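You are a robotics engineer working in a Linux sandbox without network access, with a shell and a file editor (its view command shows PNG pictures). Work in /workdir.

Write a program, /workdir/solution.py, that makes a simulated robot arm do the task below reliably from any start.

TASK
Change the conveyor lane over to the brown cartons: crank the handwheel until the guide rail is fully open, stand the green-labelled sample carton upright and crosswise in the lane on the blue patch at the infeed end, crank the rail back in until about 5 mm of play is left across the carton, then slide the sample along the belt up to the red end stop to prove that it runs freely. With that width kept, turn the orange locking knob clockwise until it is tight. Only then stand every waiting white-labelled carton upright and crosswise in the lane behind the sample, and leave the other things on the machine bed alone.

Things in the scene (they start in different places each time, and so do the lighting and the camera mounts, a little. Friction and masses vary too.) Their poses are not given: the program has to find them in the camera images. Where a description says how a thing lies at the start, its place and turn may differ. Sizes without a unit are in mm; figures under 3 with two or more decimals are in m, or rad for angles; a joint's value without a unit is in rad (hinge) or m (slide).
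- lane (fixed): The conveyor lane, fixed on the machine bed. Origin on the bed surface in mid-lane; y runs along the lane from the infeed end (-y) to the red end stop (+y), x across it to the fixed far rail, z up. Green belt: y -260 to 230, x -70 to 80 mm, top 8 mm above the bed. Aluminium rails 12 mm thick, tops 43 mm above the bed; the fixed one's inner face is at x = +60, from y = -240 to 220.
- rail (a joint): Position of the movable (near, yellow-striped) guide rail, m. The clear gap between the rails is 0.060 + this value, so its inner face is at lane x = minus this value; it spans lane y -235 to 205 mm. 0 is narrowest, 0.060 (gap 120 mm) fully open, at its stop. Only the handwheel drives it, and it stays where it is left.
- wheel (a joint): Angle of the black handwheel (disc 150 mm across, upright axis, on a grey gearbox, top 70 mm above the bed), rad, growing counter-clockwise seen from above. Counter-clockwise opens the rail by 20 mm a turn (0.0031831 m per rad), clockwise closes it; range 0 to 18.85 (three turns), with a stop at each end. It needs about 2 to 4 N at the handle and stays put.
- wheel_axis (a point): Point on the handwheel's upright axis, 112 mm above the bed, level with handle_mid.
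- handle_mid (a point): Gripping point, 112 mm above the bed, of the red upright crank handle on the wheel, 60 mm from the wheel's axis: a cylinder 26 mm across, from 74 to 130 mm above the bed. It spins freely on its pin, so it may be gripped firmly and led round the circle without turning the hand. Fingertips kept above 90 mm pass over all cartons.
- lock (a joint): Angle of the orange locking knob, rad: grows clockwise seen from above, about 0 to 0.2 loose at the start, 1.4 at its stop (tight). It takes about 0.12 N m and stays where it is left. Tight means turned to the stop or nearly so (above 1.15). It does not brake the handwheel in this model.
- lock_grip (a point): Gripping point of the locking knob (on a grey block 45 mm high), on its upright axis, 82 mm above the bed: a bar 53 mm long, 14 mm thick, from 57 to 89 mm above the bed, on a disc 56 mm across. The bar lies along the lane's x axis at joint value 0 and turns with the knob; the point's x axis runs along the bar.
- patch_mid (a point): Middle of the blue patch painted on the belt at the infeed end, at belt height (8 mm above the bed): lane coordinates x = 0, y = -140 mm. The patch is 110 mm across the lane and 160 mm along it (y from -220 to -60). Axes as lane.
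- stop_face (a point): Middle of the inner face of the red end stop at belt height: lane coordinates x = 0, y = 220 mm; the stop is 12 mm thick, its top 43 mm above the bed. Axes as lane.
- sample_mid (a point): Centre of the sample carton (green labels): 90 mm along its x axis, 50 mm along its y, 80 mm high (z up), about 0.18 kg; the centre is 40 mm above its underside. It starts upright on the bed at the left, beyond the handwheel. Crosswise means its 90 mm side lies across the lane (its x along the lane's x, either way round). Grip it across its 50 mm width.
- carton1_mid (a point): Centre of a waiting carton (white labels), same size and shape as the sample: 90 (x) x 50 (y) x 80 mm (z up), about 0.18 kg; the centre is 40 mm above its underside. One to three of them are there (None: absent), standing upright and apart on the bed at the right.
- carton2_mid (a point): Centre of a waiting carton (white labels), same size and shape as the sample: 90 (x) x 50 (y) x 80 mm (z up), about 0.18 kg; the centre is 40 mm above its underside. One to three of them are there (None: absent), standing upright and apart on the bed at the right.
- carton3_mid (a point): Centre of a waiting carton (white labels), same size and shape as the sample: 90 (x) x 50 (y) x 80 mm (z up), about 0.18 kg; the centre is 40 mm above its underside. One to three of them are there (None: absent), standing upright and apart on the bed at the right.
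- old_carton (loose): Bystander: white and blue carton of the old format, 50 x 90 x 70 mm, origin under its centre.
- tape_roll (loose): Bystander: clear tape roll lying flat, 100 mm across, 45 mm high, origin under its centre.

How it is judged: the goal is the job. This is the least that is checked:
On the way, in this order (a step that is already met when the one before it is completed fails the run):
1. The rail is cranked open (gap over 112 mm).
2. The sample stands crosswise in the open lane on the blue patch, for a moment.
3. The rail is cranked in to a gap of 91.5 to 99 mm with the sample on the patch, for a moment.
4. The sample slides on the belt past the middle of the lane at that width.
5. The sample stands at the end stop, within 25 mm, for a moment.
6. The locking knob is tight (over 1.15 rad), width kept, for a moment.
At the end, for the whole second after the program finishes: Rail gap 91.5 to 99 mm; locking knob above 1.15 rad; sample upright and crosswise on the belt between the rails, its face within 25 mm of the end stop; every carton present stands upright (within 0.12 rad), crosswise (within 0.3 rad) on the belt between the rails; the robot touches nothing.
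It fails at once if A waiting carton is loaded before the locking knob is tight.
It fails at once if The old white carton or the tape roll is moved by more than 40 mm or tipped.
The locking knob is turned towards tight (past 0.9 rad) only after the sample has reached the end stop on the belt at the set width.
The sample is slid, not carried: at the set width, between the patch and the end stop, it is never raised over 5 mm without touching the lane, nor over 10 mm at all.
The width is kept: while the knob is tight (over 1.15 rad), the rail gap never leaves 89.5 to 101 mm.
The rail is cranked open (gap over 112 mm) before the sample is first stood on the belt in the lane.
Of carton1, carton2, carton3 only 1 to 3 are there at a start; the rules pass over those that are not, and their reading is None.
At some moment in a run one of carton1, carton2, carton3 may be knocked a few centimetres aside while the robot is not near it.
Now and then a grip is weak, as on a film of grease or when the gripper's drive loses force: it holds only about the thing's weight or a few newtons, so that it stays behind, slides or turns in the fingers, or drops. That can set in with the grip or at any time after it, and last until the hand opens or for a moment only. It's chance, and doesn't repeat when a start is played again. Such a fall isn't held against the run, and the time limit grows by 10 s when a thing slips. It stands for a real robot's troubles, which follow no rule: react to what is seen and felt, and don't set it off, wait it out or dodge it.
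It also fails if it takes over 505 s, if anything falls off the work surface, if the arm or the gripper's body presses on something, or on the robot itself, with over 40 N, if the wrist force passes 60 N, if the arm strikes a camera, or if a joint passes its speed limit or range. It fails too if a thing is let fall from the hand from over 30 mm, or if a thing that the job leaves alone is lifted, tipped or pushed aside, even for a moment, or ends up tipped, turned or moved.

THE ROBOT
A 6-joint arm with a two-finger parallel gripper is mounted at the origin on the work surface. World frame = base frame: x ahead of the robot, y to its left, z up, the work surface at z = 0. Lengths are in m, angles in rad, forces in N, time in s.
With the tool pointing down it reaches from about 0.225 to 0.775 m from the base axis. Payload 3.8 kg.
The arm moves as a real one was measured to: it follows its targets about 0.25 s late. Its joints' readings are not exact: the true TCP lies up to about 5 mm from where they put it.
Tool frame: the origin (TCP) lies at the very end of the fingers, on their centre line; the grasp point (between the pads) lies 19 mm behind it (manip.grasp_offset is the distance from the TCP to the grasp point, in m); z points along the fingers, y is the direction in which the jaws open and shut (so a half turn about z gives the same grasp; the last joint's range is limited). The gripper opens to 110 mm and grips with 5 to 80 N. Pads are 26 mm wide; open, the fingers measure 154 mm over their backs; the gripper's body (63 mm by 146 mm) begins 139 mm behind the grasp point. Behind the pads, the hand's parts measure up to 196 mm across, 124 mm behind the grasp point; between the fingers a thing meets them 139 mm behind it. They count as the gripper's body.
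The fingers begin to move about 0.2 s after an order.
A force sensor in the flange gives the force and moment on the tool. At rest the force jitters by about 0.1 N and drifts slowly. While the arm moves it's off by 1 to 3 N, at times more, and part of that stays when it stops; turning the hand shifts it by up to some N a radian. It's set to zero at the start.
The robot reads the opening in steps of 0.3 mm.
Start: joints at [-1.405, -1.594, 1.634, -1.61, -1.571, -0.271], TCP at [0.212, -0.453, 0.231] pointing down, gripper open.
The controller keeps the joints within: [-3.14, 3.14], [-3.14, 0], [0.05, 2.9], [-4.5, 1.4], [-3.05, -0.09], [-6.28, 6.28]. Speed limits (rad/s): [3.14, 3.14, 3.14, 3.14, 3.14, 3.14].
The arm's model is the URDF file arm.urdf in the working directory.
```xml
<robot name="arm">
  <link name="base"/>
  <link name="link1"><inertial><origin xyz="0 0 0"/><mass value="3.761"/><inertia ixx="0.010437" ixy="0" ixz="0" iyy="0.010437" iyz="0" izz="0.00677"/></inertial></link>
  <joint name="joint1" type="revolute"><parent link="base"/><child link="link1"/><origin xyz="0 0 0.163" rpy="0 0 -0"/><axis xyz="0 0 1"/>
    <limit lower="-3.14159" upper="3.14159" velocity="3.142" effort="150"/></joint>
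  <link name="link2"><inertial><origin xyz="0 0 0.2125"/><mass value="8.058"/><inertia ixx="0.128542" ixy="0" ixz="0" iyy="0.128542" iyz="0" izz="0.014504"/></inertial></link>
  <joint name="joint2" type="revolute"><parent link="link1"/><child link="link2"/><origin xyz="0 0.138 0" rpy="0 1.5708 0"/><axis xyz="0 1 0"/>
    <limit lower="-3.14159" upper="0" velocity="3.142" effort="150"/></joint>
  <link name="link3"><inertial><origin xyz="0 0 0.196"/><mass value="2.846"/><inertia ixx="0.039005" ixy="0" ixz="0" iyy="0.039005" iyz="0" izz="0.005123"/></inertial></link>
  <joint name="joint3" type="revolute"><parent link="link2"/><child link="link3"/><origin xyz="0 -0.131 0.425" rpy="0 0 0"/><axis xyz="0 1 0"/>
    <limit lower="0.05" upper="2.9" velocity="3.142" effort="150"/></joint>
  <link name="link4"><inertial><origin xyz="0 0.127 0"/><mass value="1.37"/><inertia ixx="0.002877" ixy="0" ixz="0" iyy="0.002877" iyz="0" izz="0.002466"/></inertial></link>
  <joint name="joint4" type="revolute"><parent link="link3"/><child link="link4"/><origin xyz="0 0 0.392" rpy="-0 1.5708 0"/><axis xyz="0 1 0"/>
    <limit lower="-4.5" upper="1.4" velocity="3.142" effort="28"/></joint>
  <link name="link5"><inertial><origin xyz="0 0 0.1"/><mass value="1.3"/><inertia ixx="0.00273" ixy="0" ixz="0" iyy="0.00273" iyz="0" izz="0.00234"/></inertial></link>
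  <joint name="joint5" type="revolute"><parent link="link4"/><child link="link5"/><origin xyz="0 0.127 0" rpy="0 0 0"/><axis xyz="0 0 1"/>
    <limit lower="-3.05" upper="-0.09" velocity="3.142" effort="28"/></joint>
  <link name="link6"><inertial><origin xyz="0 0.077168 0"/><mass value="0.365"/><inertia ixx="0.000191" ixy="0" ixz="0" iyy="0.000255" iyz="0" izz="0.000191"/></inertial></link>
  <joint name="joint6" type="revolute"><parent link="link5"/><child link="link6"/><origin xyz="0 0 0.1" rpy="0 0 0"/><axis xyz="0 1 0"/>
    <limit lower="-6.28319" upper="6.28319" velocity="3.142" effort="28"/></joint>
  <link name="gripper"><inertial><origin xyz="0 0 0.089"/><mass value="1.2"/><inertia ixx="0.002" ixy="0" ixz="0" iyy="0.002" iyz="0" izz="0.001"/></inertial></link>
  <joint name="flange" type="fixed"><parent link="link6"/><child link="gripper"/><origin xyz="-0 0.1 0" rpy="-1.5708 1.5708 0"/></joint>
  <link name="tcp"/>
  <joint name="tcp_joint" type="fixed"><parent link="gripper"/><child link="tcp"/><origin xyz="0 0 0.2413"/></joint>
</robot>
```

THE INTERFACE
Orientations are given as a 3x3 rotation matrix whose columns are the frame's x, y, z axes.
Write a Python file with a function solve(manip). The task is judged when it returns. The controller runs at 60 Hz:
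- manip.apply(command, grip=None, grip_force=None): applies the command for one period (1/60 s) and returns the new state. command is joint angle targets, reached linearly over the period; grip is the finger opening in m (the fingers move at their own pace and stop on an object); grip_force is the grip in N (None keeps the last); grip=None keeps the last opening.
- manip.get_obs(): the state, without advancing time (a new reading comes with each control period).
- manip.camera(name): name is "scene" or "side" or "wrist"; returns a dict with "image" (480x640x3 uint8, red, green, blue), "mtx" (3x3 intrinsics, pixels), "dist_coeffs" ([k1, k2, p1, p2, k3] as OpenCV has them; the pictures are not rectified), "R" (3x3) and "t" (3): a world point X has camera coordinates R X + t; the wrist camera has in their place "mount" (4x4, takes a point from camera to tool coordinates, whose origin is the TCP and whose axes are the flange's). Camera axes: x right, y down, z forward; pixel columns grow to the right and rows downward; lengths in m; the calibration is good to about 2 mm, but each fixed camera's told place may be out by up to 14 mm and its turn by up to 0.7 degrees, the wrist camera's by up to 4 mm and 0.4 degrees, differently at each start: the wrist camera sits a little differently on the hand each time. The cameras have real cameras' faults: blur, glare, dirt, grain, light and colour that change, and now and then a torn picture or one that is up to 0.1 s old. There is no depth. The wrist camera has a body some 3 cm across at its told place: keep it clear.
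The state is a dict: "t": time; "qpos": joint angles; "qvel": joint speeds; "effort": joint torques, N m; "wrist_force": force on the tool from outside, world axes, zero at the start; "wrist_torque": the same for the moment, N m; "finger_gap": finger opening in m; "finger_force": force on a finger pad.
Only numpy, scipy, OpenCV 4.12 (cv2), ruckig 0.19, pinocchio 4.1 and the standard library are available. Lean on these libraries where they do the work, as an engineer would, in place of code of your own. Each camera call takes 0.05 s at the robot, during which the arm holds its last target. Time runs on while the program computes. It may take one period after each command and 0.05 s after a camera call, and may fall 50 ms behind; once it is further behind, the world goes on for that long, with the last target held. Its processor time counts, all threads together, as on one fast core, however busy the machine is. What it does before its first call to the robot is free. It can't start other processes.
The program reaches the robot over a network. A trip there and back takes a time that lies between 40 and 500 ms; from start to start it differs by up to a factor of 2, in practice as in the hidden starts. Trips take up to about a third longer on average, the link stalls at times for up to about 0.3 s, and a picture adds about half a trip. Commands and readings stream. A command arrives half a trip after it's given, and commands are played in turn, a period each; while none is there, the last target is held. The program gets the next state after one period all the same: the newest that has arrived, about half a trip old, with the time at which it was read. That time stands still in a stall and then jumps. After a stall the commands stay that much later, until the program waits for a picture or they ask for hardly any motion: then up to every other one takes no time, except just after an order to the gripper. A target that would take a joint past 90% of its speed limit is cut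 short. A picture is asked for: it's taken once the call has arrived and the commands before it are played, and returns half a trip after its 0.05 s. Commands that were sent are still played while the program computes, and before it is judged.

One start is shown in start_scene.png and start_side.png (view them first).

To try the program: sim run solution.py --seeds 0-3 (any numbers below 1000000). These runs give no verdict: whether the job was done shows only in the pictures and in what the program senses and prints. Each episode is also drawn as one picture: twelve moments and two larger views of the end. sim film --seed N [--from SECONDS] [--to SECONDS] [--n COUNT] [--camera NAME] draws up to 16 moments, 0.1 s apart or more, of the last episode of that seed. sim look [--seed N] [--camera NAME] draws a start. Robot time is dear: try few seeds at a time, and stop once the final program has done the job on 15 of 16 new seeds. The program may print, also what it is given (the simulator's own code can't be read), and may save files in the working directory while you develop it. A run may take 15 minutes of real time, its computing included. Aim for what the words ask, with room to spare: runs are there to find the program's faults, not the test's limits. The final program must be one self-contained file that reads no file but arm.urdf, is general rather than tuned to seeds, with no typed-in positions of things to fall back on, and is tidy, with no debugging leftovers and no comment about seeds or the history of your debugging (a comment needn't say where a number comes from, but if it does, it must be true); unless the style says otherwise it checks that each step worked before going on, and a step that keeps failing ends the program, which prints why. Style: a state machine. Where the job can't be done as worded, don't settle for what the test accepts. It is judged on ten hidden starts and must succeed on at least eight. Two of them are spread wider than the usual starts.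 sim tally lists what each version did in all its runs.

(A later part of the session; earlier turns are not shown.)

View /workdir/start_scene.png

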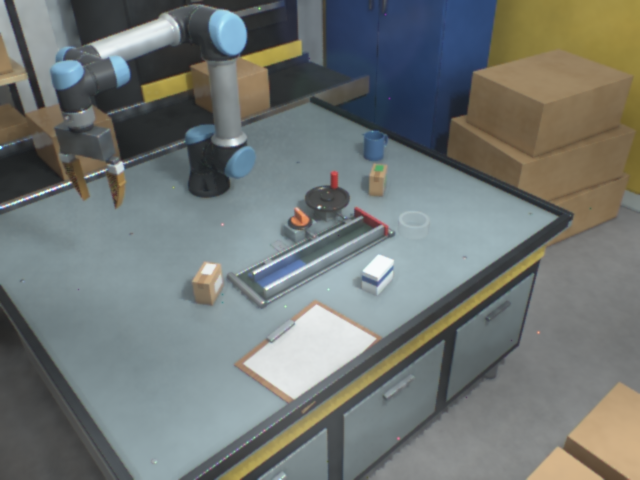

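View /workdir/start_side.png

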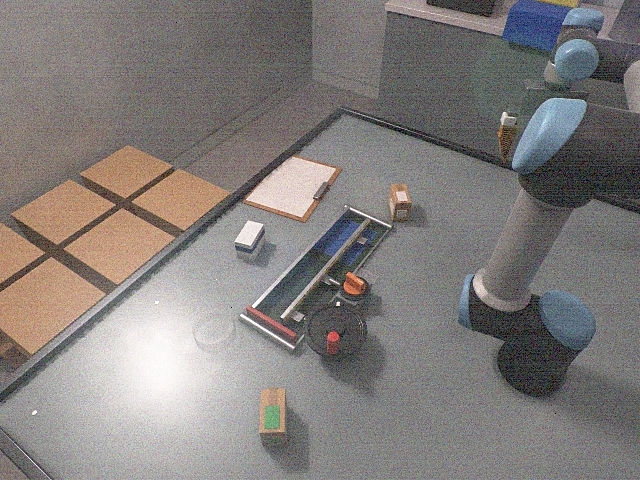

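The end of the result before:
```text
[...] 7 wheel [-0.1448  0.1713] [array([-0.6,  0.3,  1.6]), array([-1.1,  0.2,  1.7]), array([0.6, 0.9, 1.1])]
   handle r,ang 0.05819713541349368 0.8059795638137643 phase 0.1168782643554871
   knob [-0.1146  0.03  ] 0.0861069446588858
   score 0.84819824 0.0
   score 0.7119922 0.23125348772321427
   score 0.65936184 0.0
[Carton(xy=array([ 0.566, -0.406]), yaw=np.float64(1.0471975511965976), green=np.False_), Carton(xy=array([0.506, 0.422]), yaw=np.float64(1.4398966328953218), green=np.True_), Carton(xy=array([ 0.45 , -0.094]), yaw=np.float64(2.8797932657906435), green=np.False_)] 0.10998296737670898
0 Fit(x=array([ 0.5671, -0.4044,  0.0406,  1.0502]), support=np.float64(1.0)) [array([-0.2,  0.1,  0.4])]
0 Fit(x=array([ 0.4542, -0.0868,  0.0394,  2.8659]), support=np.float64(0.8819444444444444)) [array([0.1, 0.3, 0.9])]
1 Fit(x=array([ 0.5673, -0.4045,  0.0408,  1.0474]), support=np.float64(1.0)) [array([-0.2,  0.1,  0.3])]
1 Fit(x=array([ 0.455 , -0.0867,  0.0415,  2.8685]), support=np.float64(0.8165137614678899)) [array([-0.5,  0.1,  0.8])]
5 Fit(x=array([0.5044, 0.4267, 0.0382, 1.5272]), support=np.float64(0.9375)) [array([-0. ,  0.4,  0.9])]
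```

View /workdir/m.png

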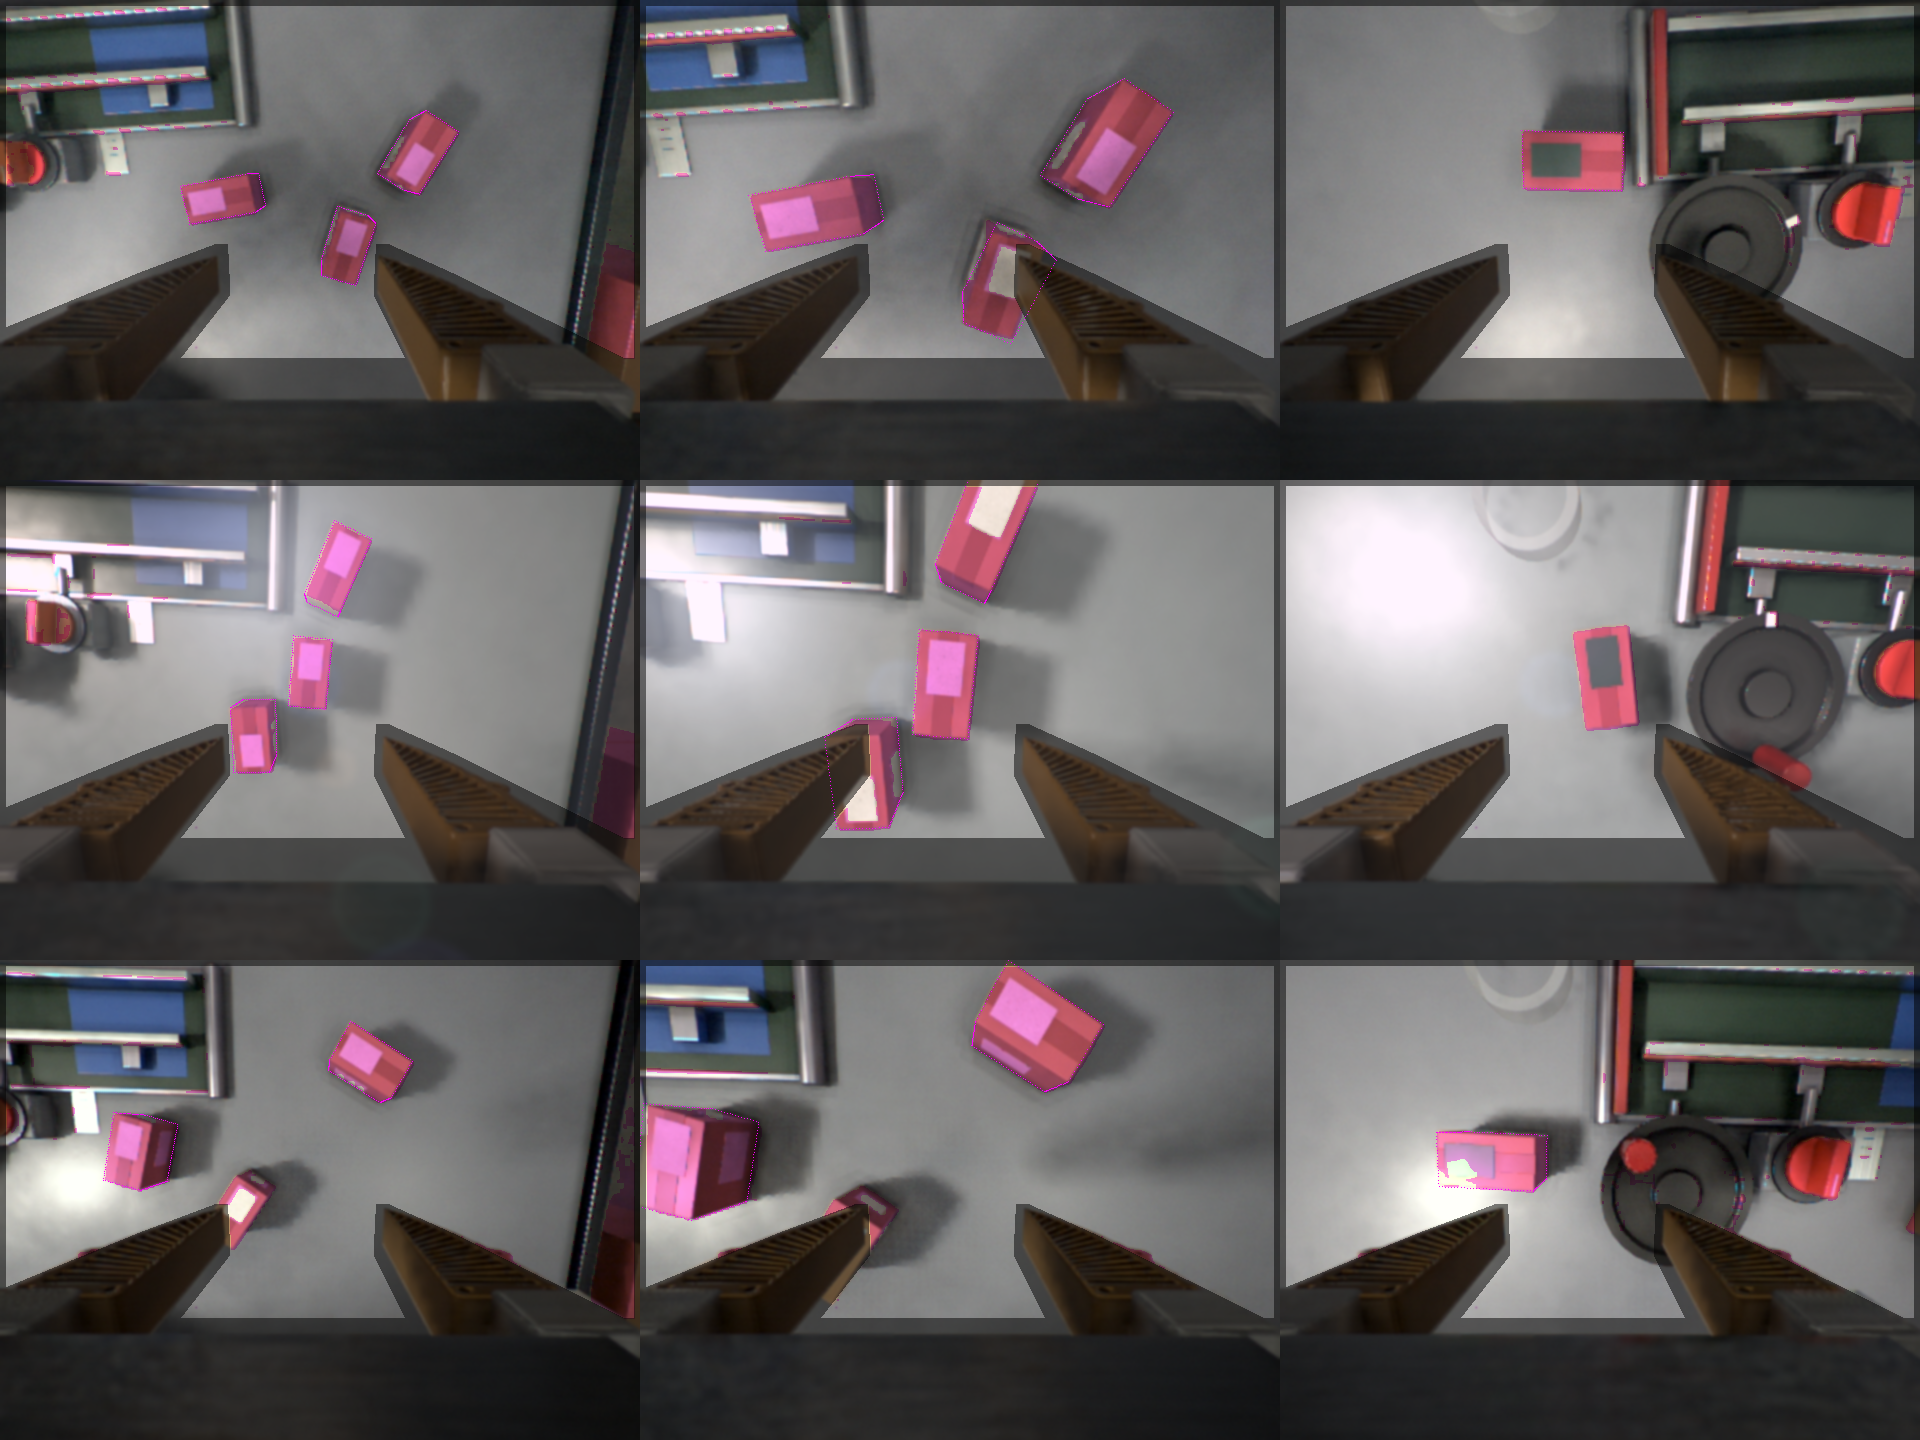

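```bash
cd /workdir; cat > dev/arm.py <<'E'
# ---------------------------------------------------------------- the arm

class Arm:
    """Cartesian moves of the hand.  A pose is (x, y, z, yaw, tilt) of the TCP: yaw is the
    direction of the tool's x axis, tilt its turn about the jaws' axis away from straight down."""

    def __init__(self, manip):
        self.model = pin.buildModelFromUrdf("arm.urdf")
        self.data = self.model.createData()
        self.tcp = self.model.getFrameId("tcp")
        self.manip = manip
        self.obs = manip.get_obs()
        self.q = np.array(self.obs["qpos"])
        tool = self.forward(self.q)
        self.pose = np.array([*tool[:3, 3], bearing(tool[:, 0]), 0.0])
        self.wrench = deque(maxlen=8)
        self.mount = None
        self.opening = self.obs["finger_gap"]

    def forward(self, q):
        pin.framesForwardKinematics(self.model, self.data, np.asarray(q))
        return self.data.oMf[self.tcp].homogeneous.copy()

    @staticmethod
    def tool_frame(pose):
        return frame(*pose, np.pi)

    def inverse(self, pose):
        goal, q = pin.SE3(self.tool_frame(pose)), self.q.copy()
        for _ in range(12):
            error = pin.log6(pin.SE3(self.forward(q)).actInv(goal)).vector
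            if np.abs(error).max() < 1e-6:
                if np.abs(q - self.q).max() < 2.6 * DT:
                    return q
                break
            q += np.linalg.solve(pin.computeFrameJacobian(self.model, self.data, q, self.tcp), error)
        raise StepFailed(f"the hand cannot reach {np.round(pose, 3)}")

    @property
    def force(self):
        return np.mean(self.wrench, axis=0)[:3]

    @property
    def torque(self):
        return np.mean(self.wrench, axis=0)[3:]

    @property
    def gap(self):
        return self.obs["finger_gap"]

    @property
    def position(self):
        """Where the latest joint reading puts the TCP."""
        return self.forward(self.obs["qpos"])[:3, 3]

    def step(self, pose=None, **grip):
        if pose is not None:
            self.q, self.pose = self.inverse(pose), np.array(pose, float)
        self.obs = self.manip.apply(self.q, **grip)
        self.wrench.append(np.concatenate([self.obs["wrist_force"], self.obs["wrist_torque"]]))

    def wait(self, seconds):
        for _ in range(round(seconds / DT)):
            self.step()

    def settle(self):
        """Hold until the readings have caught up with the commands."""
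        self.wait(0.3)
        still_since, deadline = self.obs["t"], self.obs["t"] + 2.0
        while self.obs["t"] < min(still_since + 0.2, deadline):
            self.step()
            if np.abs(self.obs["qvel"]).max() > 0.01 or np.abs(self.obs["qpos"] - self.q).max() > 0.004:
                still_since = self.obs["t"]

    def follow(self, path, length, speed, acceleration, stop=None):
        """Run along path(s), s from 0 to length.  Brakes when stop() is true; returns the s reached."""
        planner, state, output = ruckig.Ruckig(1, DT), ruckig.InputParameter(1), ruckig.OutputParameter(1)
        state.current_position, state.target_position = [0.0], [length]
        state.max_velocity, state.max_acceleration, state.max_jerk = [speed], [acceleration], [8 * acceleration]
        result = ruckig.Result.Working
        while result == ruckig.Result.Working:
            result = planner.update(state, output)
            output.pass_to_input(state)
            self.step(path(output.new_position[0]))
            if stop is not None and stop():
                state.control_interface, state.target_velocity, stop = ruckig.ControlInterface.Velocity, [0.0], None
        return output.new_position[0]

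    def move(self, xy=None, z=None, yaw=None, tilt=None, speed=0.35, stop=None):
        """Straight move; what is not given is kept.  Returns whether the goal was reached."""
        start, goal = self.pose.copy(), self.pose.copy()
        for index, value in ((slice(2), xy), (2, z), (3, yaw), (4, tilt)):
            if value is not None:
                goal[index] = value
        length = max(np.linalg.norm((goal - start)[:3]), 0.25 * np.abs(goal - start)[3:].max())
        if length < 1e-6:
            return True
        reached = self.follow(lambda s: start + (goal - start) * s / length, length, speed,
                              np.clip(2.5 * speed, 0.15, 0.8), stop)
        return reached > length - 1e-6

    def grip(self, opening, force=None, wait=True):
        """Order the fingers to an opening, and wait until they are there or stopped by something."""
        self.opening = opening
        self.step(grip=opening, grip_force=force)
        last, still_since, deadline = self.gap, self.obs["t"], self.obs["t"] + 3.5
        while wait and self.obs["t"] < deadline and abs(self.gap - opening) > 0.001:
            self.step()
            if abs(self.gap - last) > 0.0005 or self.obs["finger_force"] < 0.5 or self.gap < opening:
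                last, still_since = self.gap, self.obs["t"]
            elif self.obs["t"] > still_since + 0.35:
                break

    def look(self):
        """A wrist picture with the arm at rest."""
        self.wait(0.55)
        shot = self.manip.camera("wrist")
        self.step()
        if self.mount is None:
            self.mount = shot["mount"]
        return View(shot, self.forward(self.q), self.mount, self.gap)

    def camera_over(self, xy, yaw):
        """The TCP's place that puts the camera straight above a point."""
        return xy - transform(self.tool_frame((0, 0, 0, yaw, 0)), self.mount[:3, 3])[:2]


E
cat > dev/rec.py <<'E'

# ---- development recorder
import pickle as _pk, os as _os, traceback as _tb
class _Rec:
    def __init__(s,m): s.m=m; s.log=[]; s.shots=[]; s.q=None; s.grasp_offset=m.grasp_offset; s.marks=[]
    def get_obs(s): return s.m.get_obs()
    def apply(s,q,grip=None,grip_force=None):
        o=s.m.apply(q,grip,grip_force); s.q=np.array(q)
        s.log.append(np.concatenate([[o['t']],q,o['qpos'],o['wrist_force'],o['wrist_torque'],[o['finger_gap'],o['finger_force']]])); return o
    def camera(s,n):
        c=s.m.camera(n); o=s.m.get_obs(); d=dict(c); d.update(q=s.q,gap=o['finger_gap'],t_=o['t'],name=n,state=s.marks[-1][1] if s.marks else ''); s.shots.append(d); return c
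_solve=solve
np.set_printoptions(precision=4,suppress=True,linewidth=200)
def solve(manip):
    r=_Rec(manip); globals()['REC']=r
    try: _solve(r)
    except Exception: print(_tb.format_exc())
    import uuid
    name=f'data/r_{uuid.uuid4().hex[:6]}.pkl'
    _pk.dump((r.shots,np.array(r.log),r.marks,globals().get('MOUNT')),open(name,'wb')); print('saved',name)
E
cat > dev/exp1.py <<'E'
def solve(manip):
    arm=Arm(manip); V=[]
    arm.move(z=.33)
    for b in (-0.95,-0.5,0.0,0.45,0.9):
        arm.move(0.44*heading(b),.33,b+np.pi); V.append(arm.look())
    cells=grid(np.arange(0.15,0.85,.004),np.arange(-.75,.75,.004))
    lane=fit_lane(V[1:4],search_lane(V,cells),.01,(10,6,3)); print(np.array(lane))
    print(search_cartons(V,cells,lane.z))
    h=search_handle(V,beside_lane(lane),lane.z); w=search_wheel(V,h,lane.z); kn=search_knob(V,beside_lane(lane),lane.z)
    C=[]
    for a in (1.5,1,.5,0):
        arm.move(lane.point(0.02,0),.2,lane.yaw+a*np.pi); C.append(arm.look())
    arm.mount,lane=fit_mount(C,lane); print(arm.mount,np.array(lane),arm.obs['t'])
    yaw=lane.yaw+np.pi
    arm.move(arm.camera_over(w,yaw),.17,yaw); v=arm.look()
    w=fit_wheel([v],w,lane.z); h=fit_handle([v],h,lane.z); print(lane.local(w),np.linalg.norm(h-w))
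    a0=bearing(h-w); yaw=lane.yaw+np.pi/2
    arm.grip(.06,wait=False)
    arm.move(w+.06*heading(a0),.17,yaw); arm.move(z=lane.z+.093,speed=.1); arm.settle(); f0=arm.force; print('f0',f0)
    arm.grip(0,25); arm.wait(.5); print('gripped',arm.gap,arm.obs['finger_force'],arm.force-f0,arm.obs['t'])
    for d in (1,2,3,0,-1,-2,-3,0):
        arm.move(w+(.06+d/1000)*heading(a0),speed=.02); arm.settle(); arm.wait(.3); print(d,arm.force-f0,(arm.position-arm.pose[:3])*1000,arm.gap, 'dir',wrap(a0-yaw))
    rem=(.12-lane.gap)/GAP_PER_RAD; rem+=wrap(lane.yaw-a0-rem); print(rem,arm.obs['t'])
    path=lambda s: (*(w+.06*heading(a0+s)),lane.z+.093,yaw,0)
    arm.follow(path,rem-.15,1.2,2.,lambda: np.linalg.norm(arm.force-f0)>30); arm.settle(); print(arm.obs['t'])
    for k in range(12):
        arm.move(path(rem-.15+.025*(k+1))[:2],speed=.02); arm.settle(); f=arm.force-f0; print(round(-.15+.025*(k+1),3),f,(arm.position-arm.pose[:3])*1000,arm.gap,arm.obs['t'])
        if np.linalg.norm(f)>22: break
    arm.grip(.06); arm.move(z=.17); arm.grip(.11,wait=False); yaw=lane.yaw+np.pi
    arm.move(arm.camera_over(w,yaw),.17,yaw); v=arm.look()
    w=fit_wheel([v],w,lane.z); h=fit_handle([v],w+.06*heading(lane.yaw),lane.z); print(lane.local(w),np.linalg.norm(h-w),bearing(h-w)-lane.yaw)
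    for y in (-.14,0,.1):
        arm.move(arm.camera_over(lane.point(0,y),yaw),.16); v=arm.look(); print(np.array(fit_lane([v],search_gap([v],lane))))
E
cat dev/head.py dev/vision.py dev/arm.py dev/exp1.py dev/rec.py > dev/x.py; time sim run dev/x.py --seeds 2,7
```

```text
seed 2: ran (87.34 s, 0.68 s of it while the program computed)
  peaks (forces smoothed over 0.04 s; joint_speed as a share of its limit): {'wrist_N': 31.14, 'joint_speed': 0.44}
  printed:
    [ 0.632  -0.0194  0.0041 -0.05    0.0696]
       score 0.76211727 0.0
       score 0.66311723 0.0
       score 0.5426981 0.0
    [Carton(xy=array([ 0.454, -0.326]), yaw=np.float64(3.010692959690218), green=np.False_), Carton(xy=array([ 0.582, -0.362]), yaw=np.float64(2.748893571891069), green=np.False_), Carton(xy=array([ 0.366, -0.246]), yaw=np.float64(0.0), green=np.False_)]
    [[ 0.0001  0.978   0.2085 -0.0716]
     [-1.     -0.0003  0.002  -0.0115]
     [ 0.002  -0.2085  0.978  -0.2223]
     [ 0.      0.      0.      1.    ]] [ 0.6358 -0.0171  0.0043 -0.0533  0.07  ] 26.3667
    [-0.146   0.1692] 0.06025660559201599
    f0 [-0.7557 -0.9337 -0.07  ]
    gripped 0.023584 24.99655563791748 [ 1.1863 -0.0773 -1.0534] 36.6
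    1 [ 7.9256  0.6852 -6.0448] [0.8394 0.0208 0.0817] 0.023584 dir 1.668540983455781
    2 [ 16.0585   1.7937 -11.7938] [1.4728 0.0312 0.1752] 0.023584 dir 1.668540983455781
    3 [ 24.9287   2.688  -18.3388] [2.0552 0.0389 0.2794] 0.023584 dir 1.668540983455781
    0 [ 0.1236 -0.7101  0.7931] [ 0.0917 -0.0209  0.0705] 0.023584 dir 1.668540983455781
    -1 [-3.562  -1.0371  3.5412] [-0.7073 -0.0552  0.0143] 0.023584 dir 1.668540983455781
    -2 [-13.7503  -1.8521  11.1192] [-1.2915 -0.0602 -0.0912] 0.023584 dir 1.668540983455781
    -3 [-21.4606  -2.4299  16.4977] [-1.943  -0.0411 -0.2209] 0.023584 dir 1.668540983455781
    0 [ 1.6992  0.2122 -1.8796] [ 0.0901  0.0229 -0.0374] 0.023584 dir 1.668540983455781
    15.610218611288081 48.1083
    62.675
    -0.125 [-3.9723 -1.8443 10.1812] [-0.0785 -1.1783  0.6684] 0.023584 63.5167
    -0.1 [-3.8939 -1.6632  9.9661] [-0.0083 -1.0159  0.6657] 0.023584 64.3833
    -0.075 [-3.7404 -1.5806  9.9538] [ 0.0268 -1.0054  0.6796] 0.023584 65.25
    -0.05 [-3.9537 -1.5051  9.6151] [ 0.0273 -1.231   0.6681] 0.023584 66.075
    -0.025 [-4.0902 -1.5753  9.6668] [ 0.0693 -1.2176  0.6746] 0.023584 66.9333
    0.0 [-3.582  -1.4373  9.7316] [ 0.1004 -1.284   0.6767] 0.023584 67.7833
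    0.025 [-3.3929 -1.6175  9.9569] [ 0.1669 -1.2612  0.7131] 0.023584 68.65
    0.05 [-4.3311 -6.13   10.6208] [ 0.1802 -1.7519  0.676 ] 0.023584 69.5083
    0.075 [ -5.2365 -13.2272  11.1537] [ 0.2395 -2.8134  0.6564] 0.023584 70.4
    0.1 [ -5.9708 -25.2084  11.8405] [ 0.3286 -3.5284  0.5802] 0.023584 73.0583
    [-0.146  0.169] 0.0602294703309941 0.007975736763744204
    [ 0.6358 -0.0179  0.004  -0.0512  0.1188]
    [ 0.6354 -0.0175  0.0036 -0.0519  0.1193]
    [ 0.6351 -0.0174  0.0041 -0.0517  0.1196]
    saved data/r_0c37dd.pkl
seed 7: ran (86.25 s, 0.65 s of it while the program computed)
  peaks (forces smoothed over 0.04 s; joint_speed as a share of its limit): {'wrist_N': 26.83, 'joint_speed': 0.45}
  printed:
    [ 0.619   0.1131  0.0039 -0.0277  0.0659]
       score 0.75330544 0.34456961495535715
       score 0.7008302 0.0
       score 0.6764952 0.0
    [Carton(xy=array([0.45 , 0.466]), yaw=np.float64(0.916297857297023), green=np.True_), Carton(xy=array([ 0.454, -0.254]), yaw=np.float64(2.22529479629277), green=np.False_), Carton(xy=array([ 0.538, -0.426]), yaw=np.float64(1.5707963267948966), green=np.False_)]
    [[-0.0002  0.979   0.204  -0.0686]
     [-1.     -0.0003  0.0005 -0.013 ]
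     [ 0.0005 -0.204   0.979  -0.2221]
     [ 0.      0.      0.      1.    ]] [ 0.6215  0.1121  0.0047 -0.0306  0.0661] 26.275
    [-0.1447  0.1705] 0.0606912736588538
    f0 [ 0.4247 -1.3532  0.3761]
    gripped 0.023584 25.000113257319754 [-0.9443 -0.0692  0.007 ] 36.5667
    1 [ 0.0732 -4.4154  0.52  ] [ 0.2073 -0.6674 -0.022 ] 0.023584 dir 0.35193452304036477
    2 [ 1.5411 -9.2889  0.8092] [ 0.4763 -1.3424 -0.0291] 0.023584 dir 0.35193452304036477
    3 [  2.8741 -13.7441   1.3974] [ 0.7949 -2.0199 -0.0237] 0.023584 dir 0.35193452304036477
    0 [ 0.5917 -0.3541 -0.5093] [0.0881 0.0079 0.0071] 0.023584 dir 0.35193452304036477
    -1 [-0.7605  3.9909 -1.4062] [-0.1722  0.7218  0.0172] 0.023584 dir 0.35193452304036477
    -2 [-2.8225 10.1365 -2.2986] [-0.4804  1.3717  0.0264] 0.023584 dir 0.35193452304036477
    -3 [-3.927  14.1045 -2.4615] [-0.7704  2.0473  0.0363] 0.023584 dir 0.35193452304036477
    0 [-1.3672 -0.3016 -0.733 ] [-0.0605  0.0169  0.0041] 0.023584 dir 0.35193452304036477
    16.926825071703497 46.55
    62.3667
    -0.125 [-4.4182 -1.4989  3.9464] [-0.489  -1.2074  0.1697] 0.023584 63.2167
    -0.1 [-4.2802 -1.258   4.3158] [-0.4484 -1.1282  0.1696] 0.023584 64.0417
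    -0.075 [-4.3017 -1.4802  4.1045] [-0.3734 -0.941   0.1972] 0.023584 64.925
    -0.05 [-4.2907 -1.9042  4.3551] [-0.3374 -0.7923  0.1839] 0.023584 65.8333
    -0.025 [-4.914  -1.8212  3.9467] [-0.3201 -0.9081  0.2081] 0.023584 66.725
    0.0 [-5.1931 -1.8396  4.2898] [-0.3137 -1.1516  0.1934] 0.023584 67.5667
    0.025 [-5.1542 -3.3581  4.399 ] [-0.2873 -1.334   0.1859] 0.023584 68.4167
    0.05 [ -6.8479 -11.6363   7.3036] [-0.2201 -2.3986  0.1628] 0.023584 69.2917
    0.075 [ -8.5037 -23.9323   9.5901] [-0.1043 -3.033   0.0761] 0.023584 71.9833
    [-0.1448  0.1705] 0.06079453470040264 0.008134618244380637
    [ 0.6207  0.1121  0.0064 -0.0286  0.1188]
    [ 0.6215  0.1122  0.0046 -0.0289  0.1199]
    [ 0.622   0.1123  0.0049 -0.0296  0.1199]
    saved data/r_d7d312.pkl
seed 2 drawn, picture: /workdir/pics/film_6_2.png
seed 7 drawn, picture: /workdir/pics/film_6_7.png
2 run

real	0m53.081s
user	0m0.022s
sys	0m0.004s
```

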